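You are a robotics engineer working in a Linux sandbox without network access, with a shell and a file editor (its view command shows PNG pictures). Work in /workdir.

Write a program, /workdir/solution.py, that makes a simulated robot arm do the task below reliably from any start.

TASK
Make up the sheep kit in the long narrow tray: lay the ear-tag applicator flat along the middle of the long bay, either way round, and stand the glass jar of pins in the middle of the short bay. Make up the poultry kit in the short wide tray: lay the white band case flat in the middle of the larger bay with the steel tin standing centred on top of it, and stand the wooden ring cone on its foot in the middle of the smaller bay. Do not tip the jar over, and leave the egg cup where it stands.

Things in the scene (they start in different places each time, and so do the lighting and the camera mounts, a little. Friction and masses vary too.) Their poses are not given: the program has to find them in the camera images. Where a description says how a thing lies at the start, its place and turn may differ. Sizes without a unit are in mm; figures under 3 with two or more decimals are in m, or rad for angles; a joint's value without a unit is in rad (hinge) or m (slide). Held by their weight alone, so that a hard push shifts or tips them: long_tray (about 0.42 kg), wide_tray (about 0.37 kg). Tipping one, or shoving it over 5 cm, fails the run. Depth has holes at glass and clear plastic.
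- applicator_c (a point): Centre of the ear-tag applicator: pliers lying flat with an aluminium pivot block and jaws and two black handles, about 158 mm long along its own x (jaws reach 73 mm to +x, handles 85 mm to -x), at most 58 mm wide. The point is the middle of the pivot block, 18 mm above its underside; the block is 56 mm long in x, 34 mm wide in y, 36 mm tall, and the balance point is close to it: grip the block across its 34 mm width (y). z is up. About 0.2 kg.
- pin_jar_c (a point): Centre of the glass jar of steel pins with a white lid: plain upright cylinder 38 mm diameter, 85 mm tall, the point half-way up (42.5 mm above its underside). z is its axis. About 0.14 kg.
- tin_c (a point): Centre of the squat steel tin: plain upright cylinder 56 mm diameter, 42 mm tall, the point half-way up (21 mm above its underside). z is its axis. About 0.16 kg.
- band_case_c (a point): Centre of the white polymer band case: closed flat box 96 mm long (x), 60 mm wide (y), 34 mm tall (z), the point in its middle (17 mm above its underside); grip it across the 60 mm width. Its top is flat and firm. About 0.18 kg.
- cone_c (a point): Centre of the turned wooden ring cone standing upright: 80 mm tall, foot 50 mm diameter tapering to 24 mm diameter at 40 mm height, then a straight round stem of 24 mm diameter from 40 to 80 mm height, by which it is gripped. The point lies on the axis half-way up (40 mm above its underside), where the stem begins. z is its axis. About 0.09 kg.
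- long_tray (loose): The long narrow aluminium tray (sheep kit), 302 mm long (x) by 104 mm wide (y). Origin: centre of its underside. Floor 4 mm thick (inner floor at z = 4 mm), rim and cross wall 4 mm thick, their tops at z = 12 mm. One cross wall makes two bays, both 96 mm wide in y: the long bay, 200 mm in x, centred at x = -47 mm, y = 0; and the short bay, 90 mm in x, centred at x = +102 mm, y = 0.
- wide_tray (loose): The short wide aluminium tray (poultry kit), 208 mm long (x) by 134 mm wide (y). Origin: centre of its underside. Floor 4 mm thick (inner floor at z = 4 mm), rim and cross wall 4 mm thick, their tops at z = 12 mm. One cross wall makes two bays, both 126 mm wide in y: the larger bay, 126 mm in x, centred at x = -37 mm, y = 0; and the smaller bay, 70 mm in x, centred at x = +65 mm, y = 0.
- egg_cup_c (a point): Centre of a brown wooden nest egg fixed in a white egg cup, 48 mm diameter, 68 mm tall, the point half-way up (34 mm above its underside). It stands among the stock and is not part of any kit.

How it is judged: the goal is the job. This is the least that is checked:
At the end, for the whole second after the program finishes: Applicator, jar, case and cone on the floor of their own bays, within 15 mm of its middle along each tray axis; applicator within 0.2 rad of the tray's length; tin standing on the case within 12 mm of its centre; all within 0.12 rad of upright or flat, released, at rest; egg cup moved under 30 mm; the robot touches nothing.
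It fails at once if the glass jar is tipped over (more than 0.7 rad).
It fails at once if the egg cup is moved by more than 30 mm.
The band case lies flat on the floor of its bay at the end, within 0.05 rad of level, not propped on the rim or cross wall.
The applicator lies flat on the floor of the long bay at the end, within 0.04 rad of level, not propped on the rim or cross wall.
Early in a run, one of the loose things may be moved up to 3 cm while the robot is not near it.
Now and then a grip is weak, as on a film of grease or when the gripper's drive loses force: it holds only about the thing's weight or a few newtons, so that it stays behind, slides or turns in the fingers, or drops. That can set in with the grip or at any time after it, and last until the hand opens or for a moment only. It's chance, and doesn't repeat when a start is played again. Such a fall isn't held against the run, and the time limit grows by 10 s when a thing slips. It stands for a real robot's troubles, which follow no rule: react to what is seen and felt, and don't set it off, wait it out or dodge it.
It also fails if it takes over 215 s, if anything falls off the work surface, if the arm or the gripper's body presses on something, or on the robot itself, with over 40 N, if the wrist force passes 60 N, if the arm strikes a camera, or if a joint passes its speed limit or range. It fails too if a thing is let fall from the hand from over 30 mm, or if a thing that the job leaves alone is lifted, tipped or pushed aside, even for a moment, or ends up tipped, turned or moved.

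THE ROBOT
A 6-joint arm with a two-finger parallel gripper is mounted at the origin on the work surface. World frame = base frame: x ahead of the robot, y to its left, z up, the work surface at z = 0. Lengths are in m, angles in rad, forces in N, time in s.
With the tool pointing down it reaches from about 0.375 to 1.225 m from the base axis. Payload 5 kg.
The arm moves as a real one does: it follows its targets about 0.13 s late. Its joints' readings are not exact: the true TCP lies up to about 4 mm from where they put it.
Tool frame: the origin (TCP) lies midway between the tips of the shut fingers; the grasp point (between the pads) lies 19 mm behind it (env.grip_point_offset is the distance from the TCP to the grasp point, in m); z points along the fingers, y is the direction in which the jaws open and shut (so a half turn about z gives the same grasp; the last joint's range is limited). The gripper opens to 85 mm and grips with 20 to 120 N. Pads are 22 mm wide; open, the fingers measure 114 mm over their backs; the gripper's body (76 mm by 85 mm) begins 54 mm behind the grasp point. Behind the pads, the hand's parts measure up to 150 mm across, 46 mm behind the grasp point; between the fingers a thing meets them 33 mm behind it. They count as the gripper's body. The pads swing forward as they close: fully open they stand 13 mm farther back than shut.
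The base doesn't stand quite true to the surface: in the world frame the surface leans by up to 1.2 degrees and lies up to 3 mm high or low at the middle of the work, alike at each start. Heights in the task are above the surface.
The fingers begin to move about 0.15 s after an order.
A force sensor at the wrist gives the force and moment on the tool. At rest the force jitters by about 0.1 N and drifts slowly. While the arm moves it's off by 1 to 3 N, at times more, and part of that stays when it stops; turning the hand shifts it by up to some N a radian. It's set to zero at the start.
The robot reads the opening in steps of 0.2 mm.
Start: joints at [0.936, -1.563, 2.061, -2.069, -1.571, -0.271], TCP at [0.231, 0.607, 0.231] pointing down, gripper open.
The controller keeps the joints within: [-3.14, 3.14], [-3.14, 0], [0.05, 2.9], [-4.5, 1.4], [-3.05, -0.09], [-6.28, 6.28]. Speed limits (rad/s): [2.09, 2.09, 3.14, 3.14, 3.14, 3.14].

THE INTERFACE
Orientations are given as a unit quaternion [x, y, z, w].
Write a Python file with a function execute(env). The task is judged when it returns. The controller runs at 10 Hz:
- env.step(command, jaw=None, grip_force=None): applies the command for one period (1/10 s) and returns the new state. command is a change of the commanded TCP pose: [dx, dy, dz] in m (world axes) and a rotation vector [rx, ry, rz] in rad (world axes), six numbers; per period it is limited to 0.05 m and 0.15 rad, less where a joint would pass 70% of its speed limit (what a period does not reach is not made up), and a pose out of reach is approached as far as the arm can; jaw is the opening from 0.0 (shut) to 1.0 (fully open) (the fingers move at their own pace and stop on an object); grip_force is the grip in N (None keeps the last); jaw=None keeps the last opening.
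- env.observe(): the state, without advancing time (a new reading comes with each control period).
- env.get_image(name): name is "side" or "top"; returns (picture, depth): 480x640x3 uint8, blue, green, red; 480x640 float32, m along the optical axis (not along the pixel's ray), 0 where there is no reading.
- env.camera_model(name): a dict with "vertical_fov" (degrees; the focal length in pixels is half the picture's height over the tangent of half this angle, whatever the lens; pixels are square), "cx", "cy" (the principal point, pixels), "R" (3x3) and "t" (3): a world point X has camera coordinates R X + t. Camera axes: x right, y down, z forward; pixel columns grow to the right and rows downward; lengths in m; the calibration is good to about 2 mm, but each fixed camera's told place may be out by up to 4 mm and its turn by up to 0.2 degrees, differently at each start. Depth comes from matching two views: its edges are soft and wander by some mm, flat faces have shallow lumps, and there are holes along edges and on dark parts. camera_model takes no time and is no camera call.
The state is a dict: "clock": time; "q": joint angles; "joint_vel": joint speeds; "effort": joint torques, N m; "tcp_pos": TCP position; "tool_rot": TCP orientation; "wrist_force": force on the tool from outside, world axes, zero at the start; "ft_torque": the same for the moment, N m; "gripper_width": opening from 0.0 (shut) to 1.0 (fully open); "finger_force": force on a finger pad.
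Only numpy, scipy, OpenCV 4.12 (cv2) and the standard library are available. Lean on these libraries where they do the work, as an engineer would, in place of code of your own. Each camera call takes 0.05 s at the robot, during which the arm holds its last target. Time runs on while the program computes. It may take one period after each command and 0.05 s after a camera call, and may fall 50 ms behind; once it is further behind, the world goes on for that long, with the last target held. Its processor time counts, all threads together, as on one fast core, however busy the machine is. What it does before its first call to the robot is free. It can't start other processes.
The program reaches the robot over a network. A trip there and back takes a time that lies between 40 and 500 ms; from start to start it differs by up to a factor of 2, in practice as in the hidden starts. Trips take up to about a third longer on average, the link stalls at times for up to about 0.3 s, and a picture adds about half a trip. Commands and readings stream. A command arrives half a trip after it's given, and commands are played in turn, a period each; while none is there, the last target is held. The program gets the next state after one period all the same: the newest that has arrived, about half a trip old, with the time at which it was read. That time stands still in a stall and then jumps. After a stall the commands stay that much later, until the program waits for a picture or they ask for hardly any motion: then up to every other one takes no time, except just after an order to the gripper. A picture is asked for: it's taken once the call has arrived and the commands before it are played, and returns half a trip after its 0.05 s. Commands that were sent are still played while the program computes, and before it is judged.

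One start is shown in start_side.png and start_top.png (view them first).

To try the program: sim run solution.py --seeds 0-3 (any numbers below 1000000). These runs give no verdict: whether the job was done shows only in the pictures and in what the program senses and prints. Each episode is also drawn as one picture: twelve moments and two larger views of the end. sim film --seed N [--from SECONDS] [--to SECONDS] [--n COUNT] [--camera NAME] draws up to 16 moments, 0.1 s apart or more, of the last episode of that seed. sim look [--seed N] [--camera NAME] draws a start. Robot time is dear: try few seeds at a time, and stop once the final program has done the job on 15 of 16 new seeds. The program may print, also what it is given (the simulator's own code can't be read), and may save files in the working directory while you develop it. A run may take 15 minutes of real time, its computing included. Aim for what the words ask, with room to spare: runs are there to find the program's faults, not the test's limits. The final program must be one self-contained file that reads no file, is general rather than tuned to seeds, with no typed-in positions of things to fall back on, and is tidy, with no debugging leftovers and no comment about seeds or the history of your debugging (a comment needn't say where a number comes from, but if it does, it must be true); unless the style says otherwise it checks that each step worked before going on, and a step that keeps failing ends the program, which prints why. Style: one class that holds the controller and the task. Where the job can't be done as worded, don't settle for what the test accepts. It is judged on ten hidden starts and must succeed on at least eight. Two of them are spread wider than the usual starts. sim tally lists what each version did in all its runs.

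View /workdir/start_side.png

View /workdir/start_top.png

```bash
cd /workdir; ls -la; sim --help; sim run --help; sim look --help; sim film --help; python3 -c "import numpy,scipy,cv2,sys;print(sys.version,numpy.__version__,scipy.__version__)"; nproc
```

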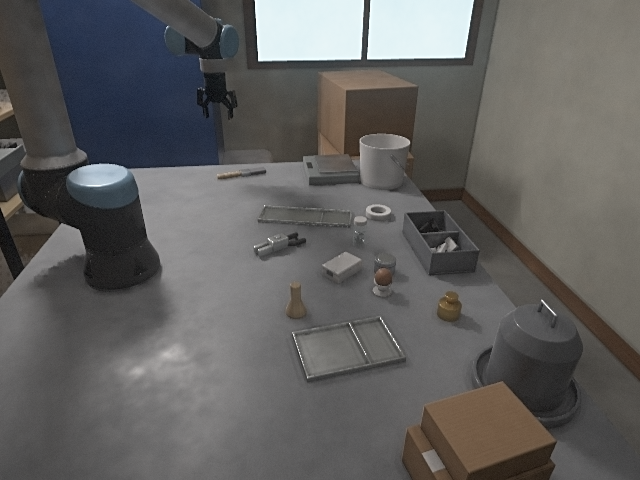

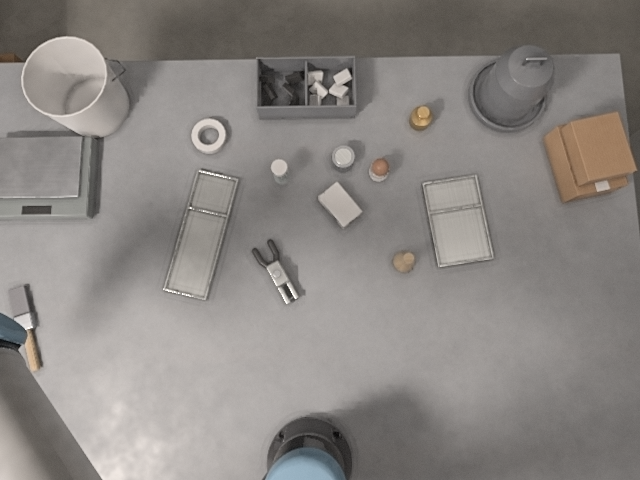

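```text
total 728
drwxr-xr-x  3 agent agent   4096 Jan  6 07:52 .
drwxr-xr-x 23 root  root    4096 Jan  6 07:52 ..
drwxr-xr-x  2 agent agent   4096 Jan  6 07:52 pics
-rw-r--r--  1 agent agent 374594 Jan  1  1970 start_side.png
-rw-r--r--  1 agent agent 353006 Jan  1  1970 start_top.png
usage: sim [-h] {run,look,film,tally} ...

positional arguments:
  {run,look,film,tally}

options:
  -h, --help            show this help message and exit
usage: sim run [-h] [--seeds SEEDS] [--film] program

positional arguments:
  program

options:
  -h, --help     show this help message and exit
  --seeds SEEDS
  --film
usage: sim look [-h] [--seed SEED] [--camera CAMERA]

options:
  -h, --help       show this help message and exit
  --seed SEED
  --camera CAMERA
usage: sim film [-h] [--seed SEED] [--from START] [--to STOP] [--n N]
                [--camera CAMERA]

options:
  -h, --help       show this help message and exit
  --seed SEED
  --from START
  --to STOP
  --n N
  --camera CAMERA
3.13.15 (main, Aug  5 2026, 12:25:43) [GCC 15.3.0] 2.3.5 1.16.1
4
```

```bash
cd /workdir; for s in 1 2 3 4 5 6; do sim look --seed $s --camera top; done; ls pics; sim tally
```

```text
picture: /workdir/pics/look_1.png
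picture: /workdir/pics/look_2.png
picture: /workdir/pics/look_3.png
picture: /workdir/pics/look_4.png
picture: /workdir/pics/look_5.png
picture: /workdir/pics/look_6.png
look_1.png
look_2.png
look_3.png
look_4.png
look_5.png
look_6.png
no runs yet
```

```bash
cd /workdir; python3 -c "
import cv2,numpy as np
im=[cv2.imread(f'pics/look_{i}.png') for i in range(1,7)]
print(im[0].shape)
cv2.imwrite('m.png',np.vstack([np.hstack(im[:2]),np.hstack(im[2:4]),np.hstack(im[4:])]))"
```

View /workdir/m.png

```text
(480, 640, 3)
```

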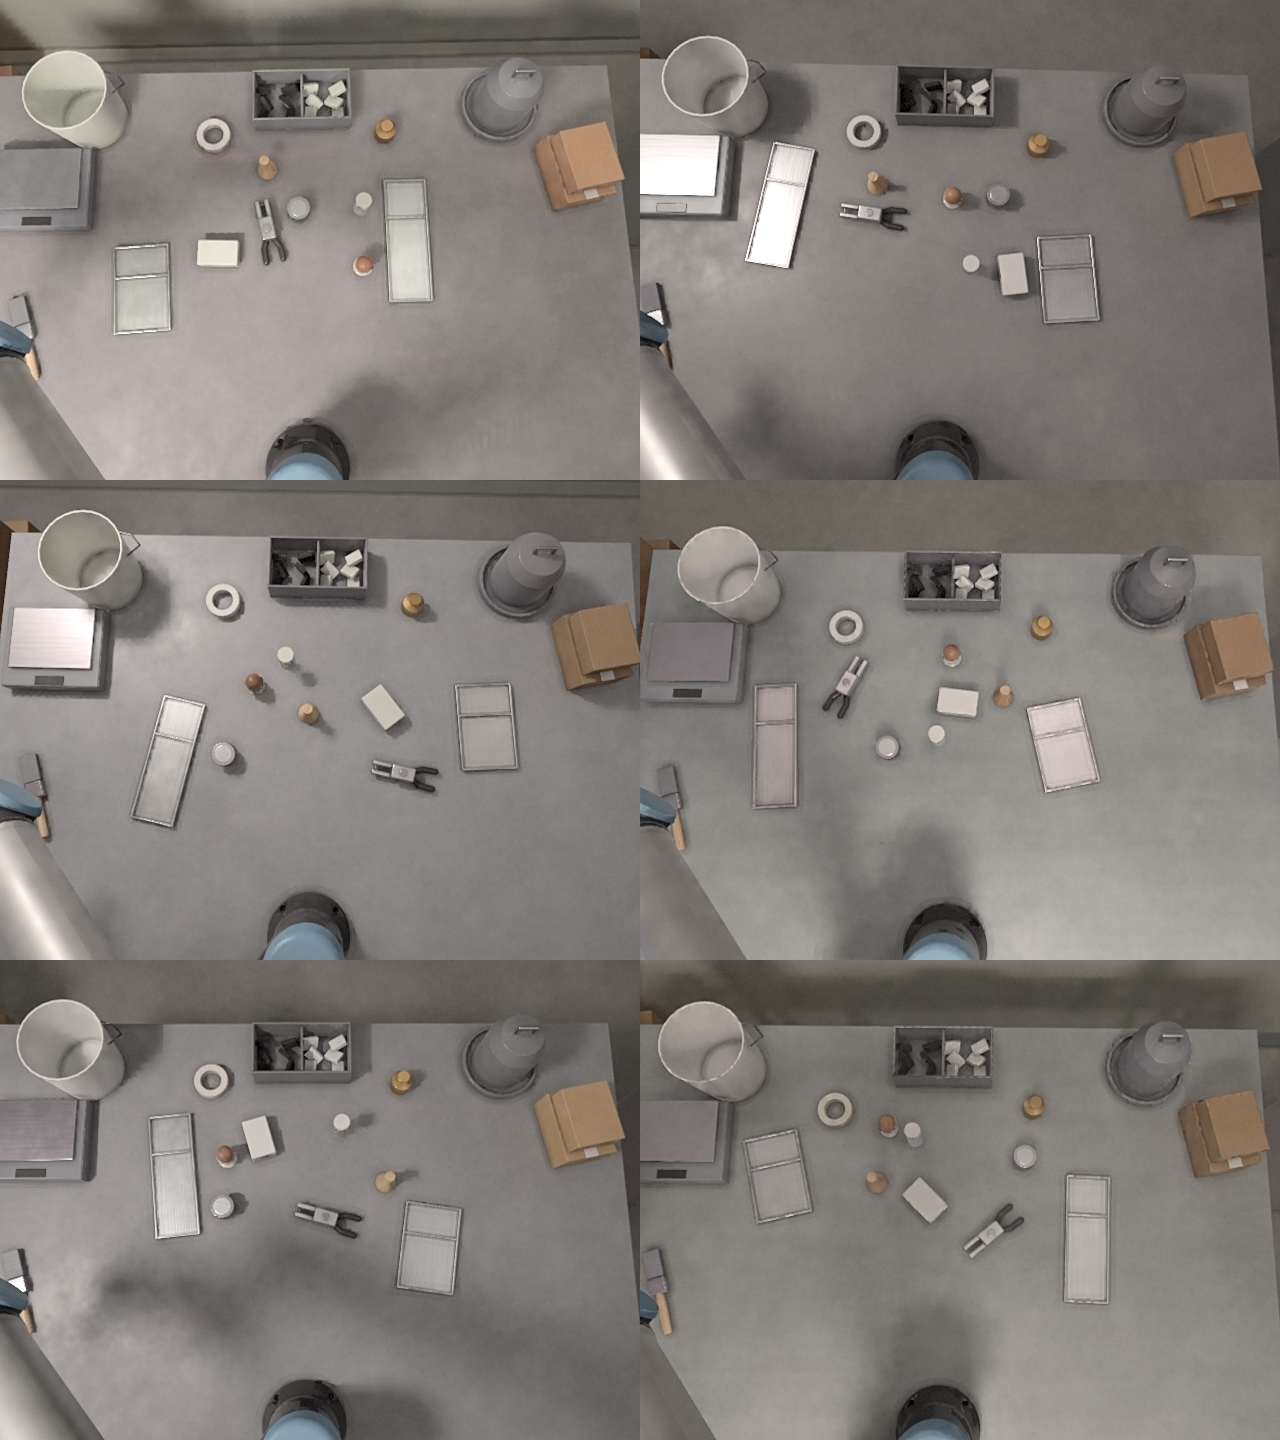

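```bash
cd /workdir; mkdir -p data; cat > grab.py <<'E'
import numpy as np, pickle, time, os
def execute(env):
    d={'s':env.observe(),'off':env.grip_point_offset}
    for c in ('top','side'):
        d['m'+c]=env.camera_model(c)
        d[c]=[env.get_image(c) for _ in range(3 if c=='top' else 2)]
    print(env.observe()['clock'], d['off'])
    n=len(os.listdir('/workdir/data'))
    pickle.dump(d,open('/workdir/data/%d_%d.pkl'%(time.time()*1000,os.getpid()),'wb'))
    if n==0: print(d['s'],d['mtop'],d['mside'])
E
time sim run grab.py --seeds 0-9; ls data
```

```text
seed 0: ran (3.79 s, 0.2 s of it while the program computed)
  peaks (forces smoothed over 0.04 s; joint_speed as a share of its limit): {'wrist_N': 0.03, 'joint_speed': 0.0}
  printed:
    2.3583 0.0187
seed 1: ran (3.07 s, 0.09 s of it while the program computed)
  peaks (forces smoothed over 0.04 s; joint_speed as a share of its limit): {'wrist_N': 0.03, 'joint_speed': 0.0}
  printed:
    1.675 0.0187
seed 2: ran (3.16 s, 0.07 s of it while the program computed)
  peaks (forces smoothed over 0.04 s; joint_speed as a share of its limit): {'wrist_N': 0.03, 'joint_speed': 0.0}
  printed:
    1.7667 0.0187
    {'clock': 0.0, 'q': array([ 0.93600822, -1.56329712,  2.06120425, -2.06879881, -1.57080339,
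           -0.27099299]), 'joint_vel': array([-0.00058481, -0.00084912,  0.00123616,  0.00016269,  0.00099962,
           -0.0015507 ]), 'effort': array([ 7.65359230e-01, -4.31411335e+01, -4.12310389e+01, -4.16830115e+00,
            1.71194202e-02, -4.83903575e-02]), 'tcp_pos': array([0.23129522, 0.60747395, 0.23134156]), 'tool_rot': array([ 8.23353970e-01,  5.67528183e-01,  4.62193381e-05, -1.22233070e-05]), 'wrist_force': array([0., 0., 0.]), 'ft_torque': array([-0.00021928,  0.00207515,  0.00156486]), 'finger_force': 0.0, 'gripper_width': 0.9997306791569087} {'vertical_fov': 50.54744880279797, 'cx': 320.74479549306216, 'cy': 238.14961552147304, 'R': array([[ 0.01443475, -0.99963379,  0.02288924],
           [-0.98428778, -0.01823461, -0.17562762],
           [ 0.17598068, -0.01999446, -0.98419054]]), 't': array([-0.05367831,  0.51811358,  1.15879116])} {'vertical_fov': 57.898882547260826, 'cx': 314.5393795343153, 'cy': 238.746937308408, 'R': array([[ 0.99076656, -0.13351253,  0.02358028],
           [-0.05079931, -0.52682037, -0.84845727],
           [ 0.12570224,  0.83942522, -0.52873835]]), 't': array([-0.52876011,  0.04712186,  1.14726024])}
seed 3: ran (3.74 s, 0.06 s of it while the program computed)
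  peaks (forces smoothed over 0.04 s; joint_speed as a share of its limit): {'wrist_N': 0.03, 'joint_speed': 0.0}
  printed:
    2.275 0.0187
seed 4: ran (2.9 s)
  peaks (forces smoothed over 0.04 s; joint_speed as a share of its limit): {'wrist_N': 0.03, 'joint_speed': 0.0}
  printed:
    1.4917 0.0187
seed 5: ran (3.5 s, 0.07 s of it while the program computed)
  peaks (forces smoothed over 0.04 s; joint_speed as a share of its limit): {'wrist_N': 0.03, 'joint_speed': 0.0}
  printed:
    2.0667 0.0187
seed 6: ran (3.55 s, 0.08 s of it while the program computed)
  peaks (forces smoothed over 0.04 s; joint_speed as a share of its limit): {'wrist_N': 0.03, 'joint_speed': 0.0}
  printed:
    2.1167 0.0187
seed 7: ran (3.51 s, 0.32 s of it while the program computed)
  peaks (forces smoothed over 0.04 s; joint_speed as a share of its limit): {'wrist_N': 0.03, 'joint_speed': 0.0}
  printed:
    1.7833 0.0187
seed 8: ran (4.27 s)
  peaks (forces smoothed over 0.04 s; joint_speed as a share of its limit): {'wrist_N': 0.03, 'joint_speed': 0.0}
  printed:
    2.8167 0.0187
seed 9: ran (3.44 s, 0.06 s of it while the program computed)
  peaks (forces smoothed over 0.04 s; joint_speed as a share of its limit): {'wrist_N': 0.03, 'joint_speed': 0.0}
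  printed:
    2.025 0.0187
10 run
1799222112213_1188.pkl
1799222113427_1184.pkl
1799222113765_1186.pkl
1799222115365_1185.pkl
1799222122887_1903.pkl
1799222124513_1943.pkl
1799222125633_1946.pkl
1799222129687_1988.pkl
1799222132913_2495.pkl
1799222134927_2588.pkl

real	0m46.437s
user	0m0.044s
sys	0m0.004s
```

```bash
cd /workdir; cat > lib.py <<'E'
import numpy as np, pickle, glob, cv2
def load(p='data/*.pkl'): return [pickle.load(open(f,'rb')) for f in sorted(glob.glob(p))]
def cloud(m,dep):
    f=240/np.tan(np.radians(m['vertical_fov'])/2)
    v,u=np.mgrid[:480,:640]
    P=np.stack([(u-m['cx'])/f*dep,(v-m['cy'])/f*dep,dep],-1)
    return (P-m['t'])@m['R']
def plane(P,ok):
    k=ok&(P[...,0]>.3)&(P[...,0]<.95)&(abs(P[...,1])<.5)&(abs(P[...,2])<.03)
    Q=P[k]; A=np.c_[Q[:,:2],np.ones(len(Q))]; w=np.ones(len(Q),bool)
    for t in (.01,.005,.003,.003):
        c=np.linalg.lstsq(A[w],Q[w,2],rcond=None)[0]; r=Q[:,2]-A@c; w=abs(r)<t
    return c,r[w].std()
E
cat > v.py <<'E'
from lib import *
D=load()
for i,d in enumerate(D):
    out=[]
    for c in ('top','side'):
        im,dep=d[c][0]; P=cloud(d['m'+c],dep); co,s=plane(P,dep>0)
        dd=d[c][1][1]; k=(dd>0)&(dep>0)
        print(i,c,np.round(-d['m'+c]['R'].T@d['m'+c]['t'],3),co.round(4),round(co@[.65,0,1],4),s.round(4),np.median(abs(dd-dep)[k]))
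        h=P[...,2]-P[...,:2]@co[:2]-co[2]
        v=cv2.applyColorMap(np.clip(np.sqrt(np.clip(h+.005,0,1)/.1)*255,0,255).astype('u1'),cv2.COLORMAP_TURBO); v[dep==0]=0
        sl=(slice(80,360),slice(90,540)) if c=='top' else (slice(150,430),slice(130,580))
        out.append(np.hstack([cv2.resize(x[sl],None,fx=2,fy=2,interpolation=cv2.INTER_NEAREST) for x in (im,v)]))
    cv2.imwrite(f'd{i}.png',np.vstack(out))
E
python3 v.py
```

View /workdir/d0.png

View /workdir/d6.png

```text
0 top [ 0.307 -0.021  1.233] [ 0.0151  0.0048 -0.0044] 0.0054 0.0017 0.0029850006
0 side [ 0.382 -1.009  0.659] [ 0.0152  0.0072 -0.0068] 0.0031 0.0016 0.0034990013
1 top [ 0.297 -0.039  1.229] [ 0.0114  0.0083 -0.0042] 0.0032 0.0017 0.0029587746
1 side [ 0.387 -1.011  0.638] [ 0.0106  0.0065 -0.0104] -0.0035 0.0016 0.0031136274
2 top [ 0.32  -0.038  1.234] [ 0.0115  0.0023 -0.0085] -0.001 0.0017 0.0028970242
2 side [ 0.367 -1.004  0.623] [ 0.012   0.001  -0.0068] 0.001 0.0016 0.003212154
3 top [ 0.313 -0.049  1.207] [ 0.0134  0.0053 -0.0043] 0.0044 0.0016 0.0028709173
3 side [ 0.387 -1.026  0.623] [ 0.0101  0.0064 -0.0049] 0.0017 0.0016 0.0034458637
4 top [ 0.298 -0.052  1.234] [ 0.0113  0.0038 -0.0107] -0.0034 0.0017 0.0030186772
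4 side [ 0.402 -1.038  0.652] [ 0.0112  0.0084 -0.0029] 0.0044 0.0016 0.0034322143
5 top [ 0.306 -0.026  1.221] [0.0115 0.0055 0.0025] 0.0099 0.0016 0.0028834343
5 side [ 0.371 -1.015  0.642] [ 0.0109  0.009  -0.0011] 0.0059 0.0016 0.0033767223
6 top [ 0.334 -0.053  1.222] [ 0.0137  0.0014 -0.0034] 0.0055 0.0016 0.0028836727
6 side [ 0.388 -1.027  0.635] [ 0.0138  0.0047 -0.0065] 0.0024 0.0016 0.0031062365
7 top [ 0.295 -0.047  1.213] [ 0.0145  0.0037 -0.0105] -0.0011 0.0016 0.002908349
7 side [ 0.369 -1.031  0.642] [ 0.0128  0.0056 -0.0045] 0.0038 0.0016 0.0033957958
8 top [ 0.328 -0.029  1.224] [ 0.0129  0.0045 -0.0084] 0.0 0.0016 0.002896309
8 side [ 0.402 -1.023  0.661] [ 0.0121  0.0027 -0.0032] 0.0047 0.0016 0.003073752
9 top [ 0.305 -0.04   1.233] [ 0.0149  0.0047 -0.0054] 0.0043 0.0017 0.002993822
9 side [ 0.4   -1.01   0.647] [ 0.0127  0.01   -0.006 ] 0.0023 0.0016 0.003473878
```

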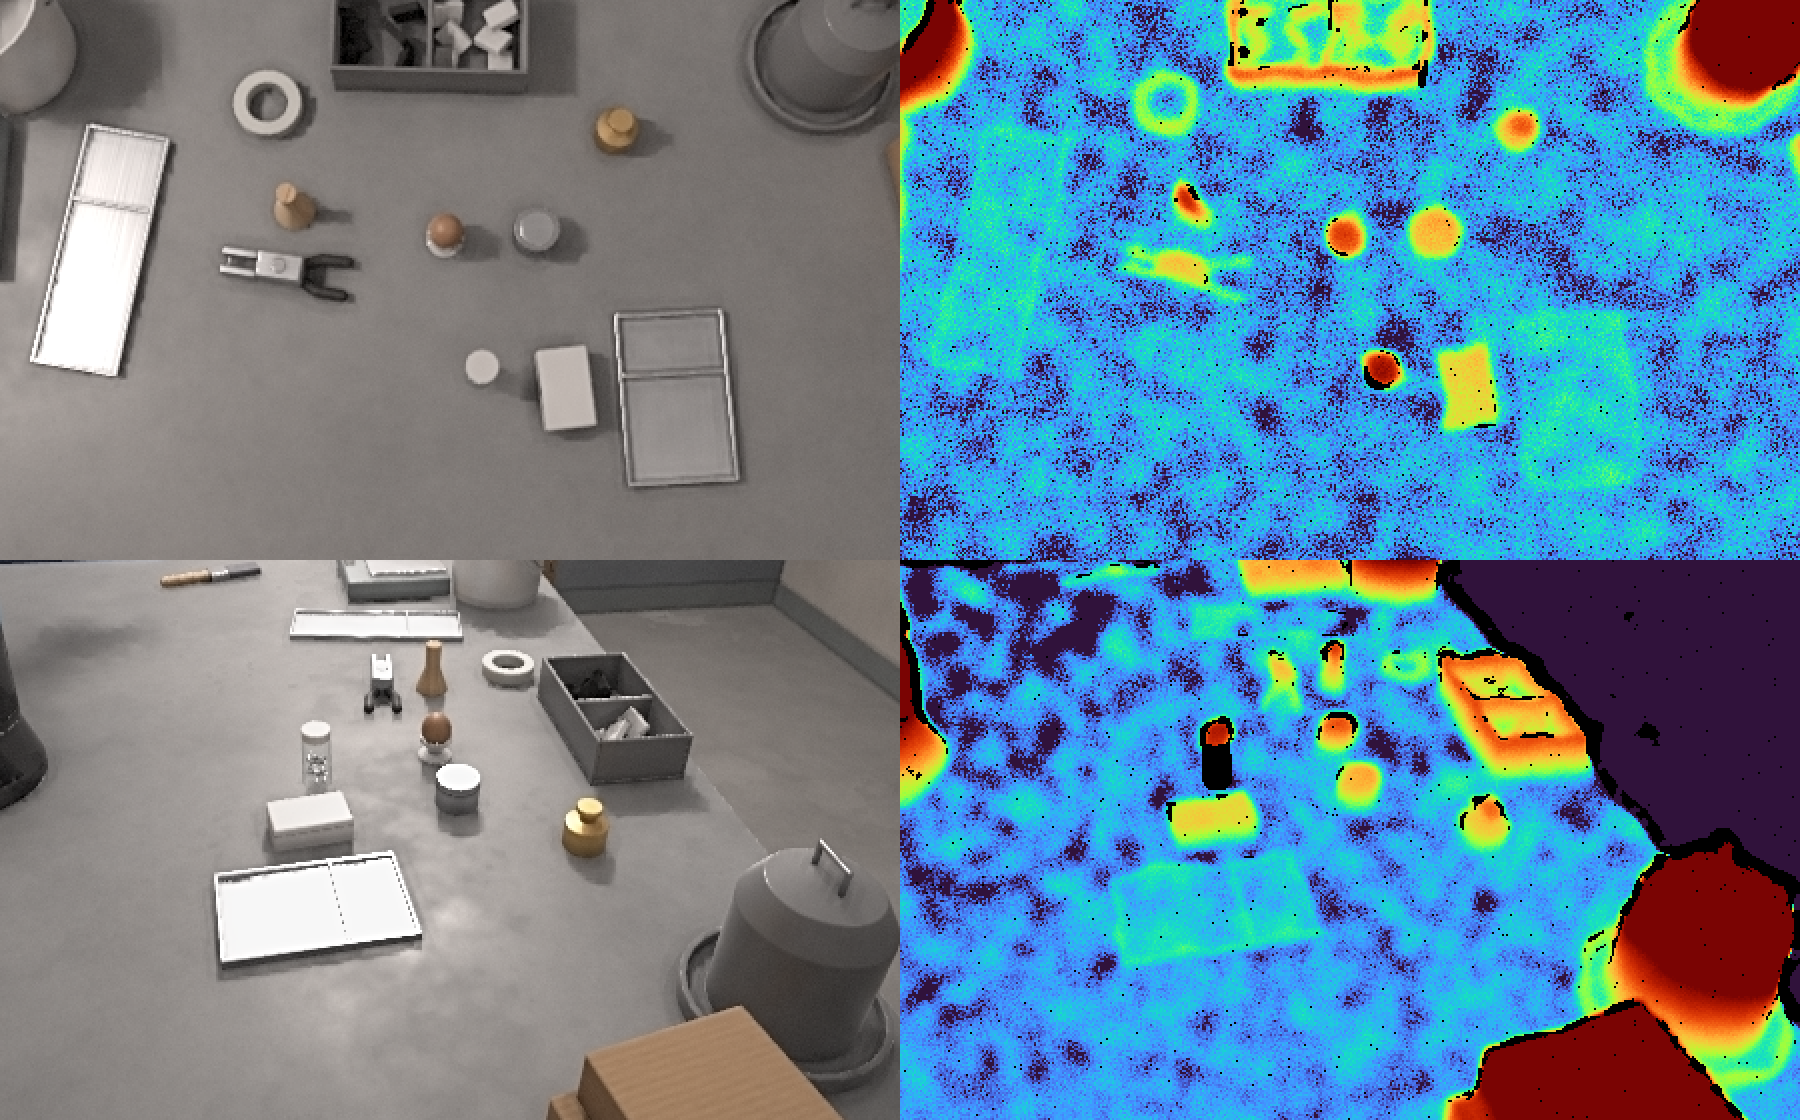

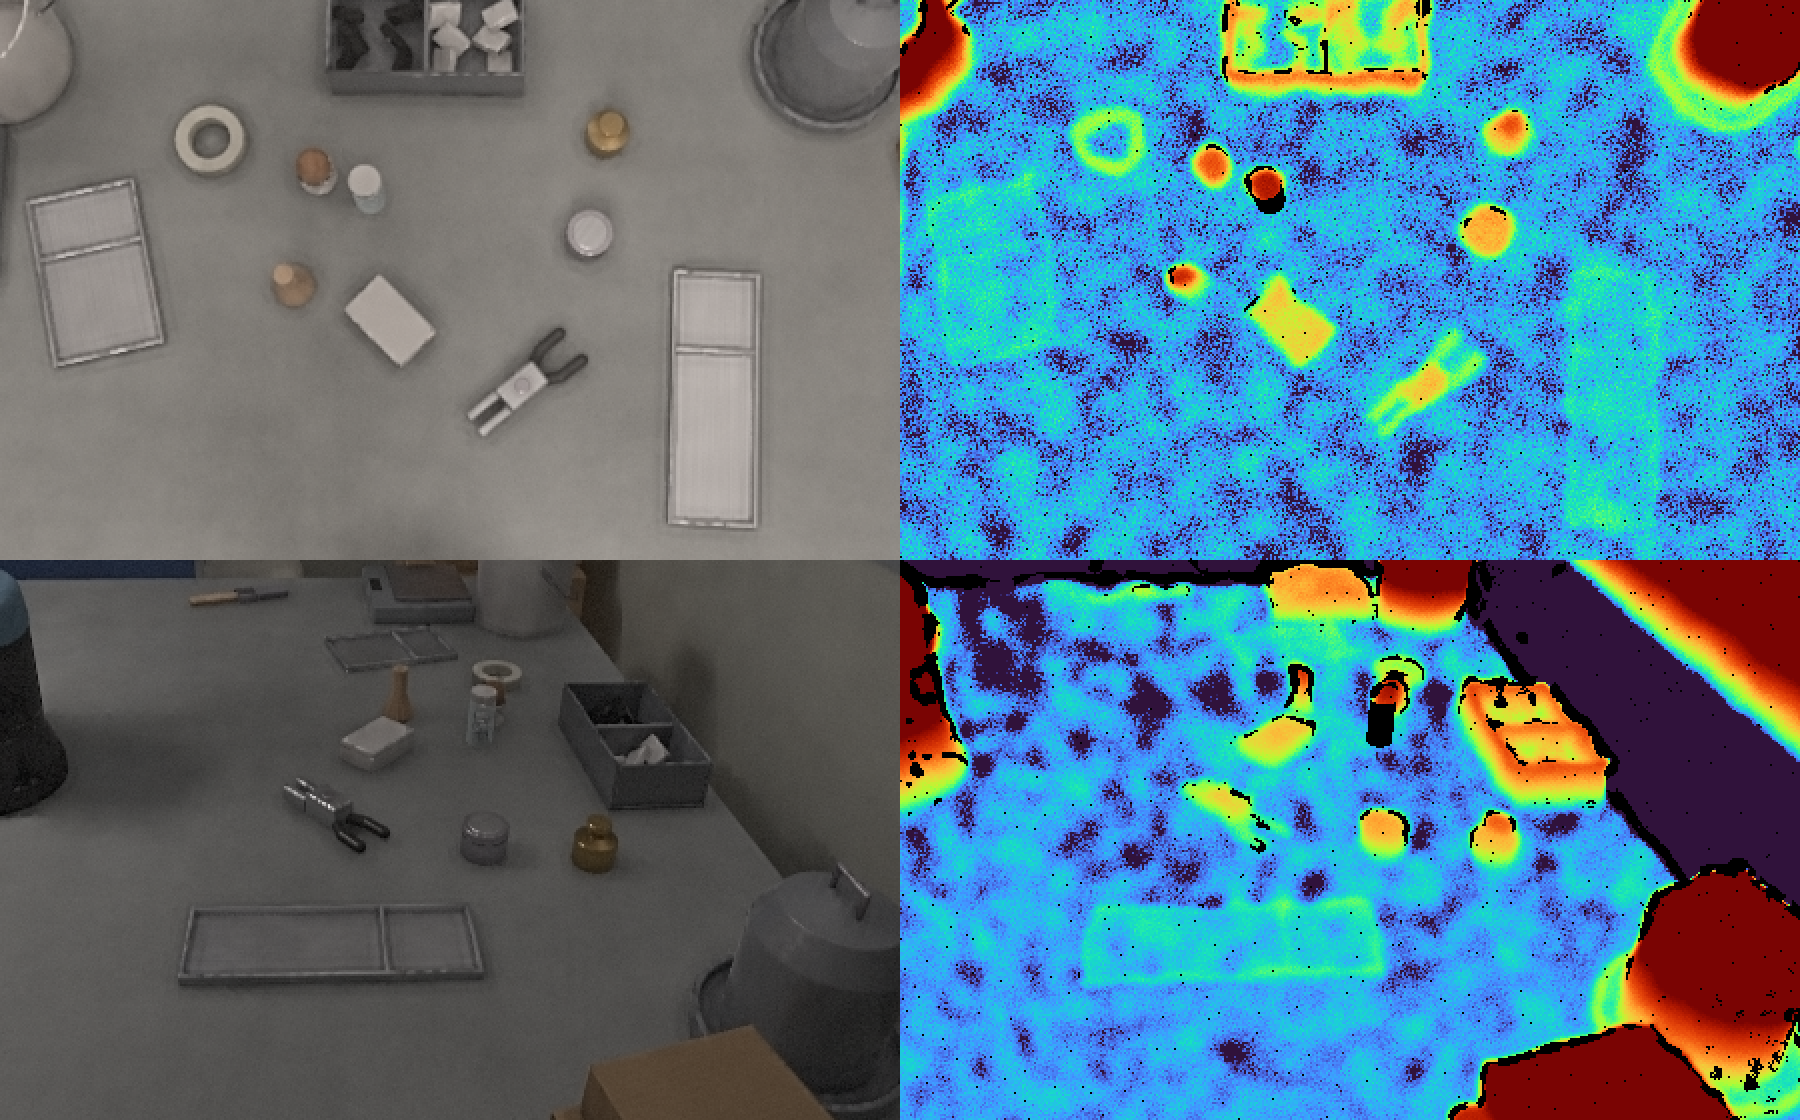

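```bash
cd /workdir; cat > v2.py <<'E'
from lib import *
from scipy import ndimage as ni
D=load(); rows=[]
for i,d in enumerate(D):
    im,dep=d['top'][0]; P=cloud(d['mtop'],dep); co,s=plane(P,dep>0)
    h=P[...,2]-P[...,:2]@co[:2]-co[2]; h[dep==0]=0
    hs=cv2.medianBlur(h.astype('f4'),3)
    L,n=ni.label(hs>.025); row=[]
    for k in range(1,n+1):
        m=L==k
        if not 60<m.sum()<1500: continue
        p=P[m&(dep>0)].mean(0)
        if abs(p[1])>.45 or p[0]>.98: continue
        v,u=np.argwhere(m).mean(0).astype(int)
        top=np.percentile(hs[m],95); t=m&(hs>top-.012)
        col=np.median(im[t],0); tab=np.median(im[150:350,150:500].reshape(-1,3),0); c=col/tab
        print(i,p.round(3),m.sum(),t.sum(),'top %.3f'%top,np.log(c[2]/c[0]).round(2),np.log(c[2]/c[1]).round(2),c[1].round(2))
        row.append((top,cv2.resize(im[v-36:v+36,u-36:u+36],None,fx=3.5,fy=3.5,interpolation=cv2.INTER_CUBIC)))
    row=[r[1] for r in sorted(row,key=lambda r:r[0])]; row=(row+[row[0]*0]*7)[:7]; rows.append(np.hstack(row))
cv2.imwrite('m.png',np.vstack(rows[:7]))
E
python3 v2.py
```

View /workdir/m.png

```text
0 [0.91  0.027 0.04 ] 79 79 top 0.036 0.07 0.02 0.24
0 [0.887 0.094 0.038] 116 116 top 0.033 0.07 0.04 0.17
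0 [ 0.757 -0.233  0.049] 269 101 top 0.058 0.56 0.2 1.03
0 [0.65  0.164 0.056] 184 48 top 0.074 0.39 0.18 1.1
0 [ 0.626 -0.132  0.041] 432 364 top 0.043 -0.02 -0.01 1.08
0 [ 0.615 -0.024  0.057] 283 140 top 0.067 0.46 0.24 0.83
0 [0.578 0.173 0.038] 260 260 top 0.037 -0.02 -0.01 1.41
0 [ 0.44  -0.172  0.033] 780 780 top 0.036 0.0 0.0 1.48
0 [ 0.456 -0.069  0.072] 227 107 top 0.087 0.01 0.0 1.5
1 [ 0.785 -0.197  0.045] 271 84 top 0.060 0.51 0.17 1.03
1 [0.698 0.098 0.055] 166 47 top 0.073 0.29 0.11 1.16
1 [ 0.597 -0.136  0.074] 178 104 top 0.085 0.01 -0.04 1.32
1 [0.59  0.017 0.041] 351 290 top 0.044 -0.02 -0.04 1.21
1 [0.547 0.096 0.036] 221 221 top 0.037 -0.02 -0.04 1.21
1 [0.487 0.212 0.034] 801 801 top 0.034 0.01 -0.04 1.61
1 [ 0.452 -0.131  0.05 ] 280 136 top 0.065 0.44 0.24 0.9
2 [ 0.872 -0.087  0.03 ] 75 75 top 0.031 0.05 0.0 1.33
2 [ 0.788 -0.239  0.039] 301 93 top 0.056 0.56 0.18 0.83
2 [0.642 0.066 0.071] 214 128 top 0.086 0.05 -0.0 1.42
2 [0.581 0.14  0.047] 273 130 top 0.063 0.47 0.25 0.61
2 [ 0.53  -0.165  0.03 ] 806 806 top 0.037 0.05 -0.0 1.33
2 [0.51  0.011 0.047] 115 37 top 0.072 0.33 0.13 1.17
2 [0.406 0.205 0.033] 366 310 top 0.043 0.01 -0.01 1.28
2 [ 0.376 -0.21   0.028] 251 251 top 0.037 0.02 -0.0 1.09
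3 [ 0.821 -0.003  0.049] 1204 588 top 0.055 -0.02 -0.0 0.78
3 [ 0.765 -0.201  0.046] 292 94 top 0.058 0.52 0.18 1.09
3 [ 0.712 -0.118  0.08 ] 216 138 top 0.087 0.03 0.02 1.44
3 [0.652 0.229 0.038] 853 841 top 0.038 0.03 0.02 1.5
3 [ 0.576 -0.191  0.054] 187 48 top 0.078 0.3 0.16 1.18
3 [0.572 0.007 0.036] 246 226 top 0.038 0.03 0.02 1.17
3 [0.471 0.081 0.039] 353 311 top 0.042 0.03 0.03 1.17
3 [ 0.462 -0.014  0.053] 293 139 top 0.066 0.57 0.32 0.58
4 [ 0.917 -0.009  0.035] 1418 584 top 0.048 -0.01 0.02 0.62
4 [0.815 0.003 0.041] 908 426 top 0.056 -0.01 0.01 0.68
4 [ 0.752 -0.223  0.037] 261 96 top 0.055 0.57 0.2 1.0
4 [ 0.684 -0.002  0.047] 228 109 top 0.063 0.48 0.28 0.74
4 [0.608 0.251 0.03 ] 232 216 top 0.038 0.02 0.04 1.22
4 [ 0.582 -0.131  0.045] 226 61 top 0.076 0.32 0.16 1.13
4 [ 0.564 -0.017  0.027] 872 872 top 0.037 0.04 0.03 1.39
4 [0.48  0.028 0.069] 257 159 top 0.087 0.03 0.02 1.39
4 [0.447 0.147 0.034] 345 262 top 0.046 0.03 0.04 1.23
5 [ 0.888 -0.098  0.042] 219 219 top 0.035 0.02 0.0 1.38
5 [0.893 0.001 0.046] 354 254 top 0.041 0.03 0.0 0.69
5 [ 0.796 -0.245  0.052] 272 122 top 0.055 0.51 0.16 1.1
5 [ 0.68  -0.092  0.082] 222 147 top 0.084 0.02 0.0 1.52
5 [0.658 0.104 0.043] 711 711 top 0.036 0.01 -0.0 1.55
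5 [0.61  0.182 0.058] 266 110 top 0.063 0.41 0.23 0.91
5 [ 0.548 -0.196  0.058] 177 49 top 0.074 0.3 0.12 1.25
5 [0.49  0.186 0.047] 409 332 top 0.044 -0.02 -0.02 1.5
5 [ 0.464 -0.051  0.042] 312 245 top 0.042 -0.02 -0.02 1.2
6 [ 0.748 -0.221  0.049] 310 95 top 0.060 0.47 0.17 0.91
6 [0.699 0.133 0.054] 259 135 top 0.061 0.43 0.24 0.74
6 [0.672 0.066 0.077] 196 122 top 0.083 0.01 0.02 1.25
6 [ 0.626 -0.196  0.044] 432 378 top 0.044 -0.01 0.01 1.26
6 [0.563 0.159 0.055] 160 49 top 0.074 0.27 0.14 1.09
6 [0.515 0.034 0.035] 759 759 top 0.036 0.02 0.02 1.27
6 [ 0.442 -0.122  0.036] 281 260 top 0.039 -0.02 0.01 1.27
7 [0.902 0.023 0.035] 87 79 top 0.038 0.06 0.0 0.13
7 [ 0.77  -0.204  0.041] 264 101 top 0.056 0.49 0.14 1.22
7 [ 0.643 -0.058  0.048] 192 46 top 0.077 0.27 0.11 1.26
7 [ 0.618 -0.172  0.047] 280 131 top 0.065 0.43 0.23 0.74
7 [ 0.589 -0.106  0.071] 220 135 top 0.087 0.02 -0.0 1.42
7 [0.528 0.17  0.032] 313 268 top 0.041 -0.01 -0.02 1.35
7 [ 0.497 -0.044  0.034] 408 351 top 0.043 -0.01 -0.02 1.37
7 [0.41  0.256 0.03 ] 903 886 top 0.038 0.01 -0.01 1.34
8 [ 0.737 -0.199  0.039] 285 104 top 0.053 0.55 0.18 0.99
8 [ 0.679 -0.046  0.038] 386 316 top 0.044 0.01 -0.01 1.55
8 [0.649 0.136 0.051] 258 118 top 0.066 0.47 0.27 0.76
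8 [ 0.613 -0.224  0.031] 745 745 top 0.036 0.07 0.02 1.39
8 [0.565 0.159 0.051] 168 37 top 0.078 0.34 0.17 1.12
8 [ 0.482 -0.153  0.03 ] 272 265 top 0.037 0.0 -0.01 1.33
8 [ 0.462 -0.006  0.072] 210 139 top 0.085 0.07 0.02 1.4
9 [ 0.784 -0.213  0.045] 277 106 top 0.053 0.51 0.16 1.05
9 [ 0.699 -0.005  0.054] 151 42 top 0.070 0.31 0.16 1.15
9 [ 0.65  -0.137  0.042] 435 366 top 0.044 -0.01 0.01 1.22
9 [ 0.543 -0.026  0.073] 189 107 top 0.085 0.0 0.0 1.45
9 [0.534 0.189 0.036] 245 241 top 0.037 -0.02 -0.01 1.28
9 [ 0.438 -0.076  0.033] 922 922 top 0.035 0.01 0.01 1.26
9 [0.451 0.101 0.049] 236 122 top 0.061 0.42 0.24 0.67
```

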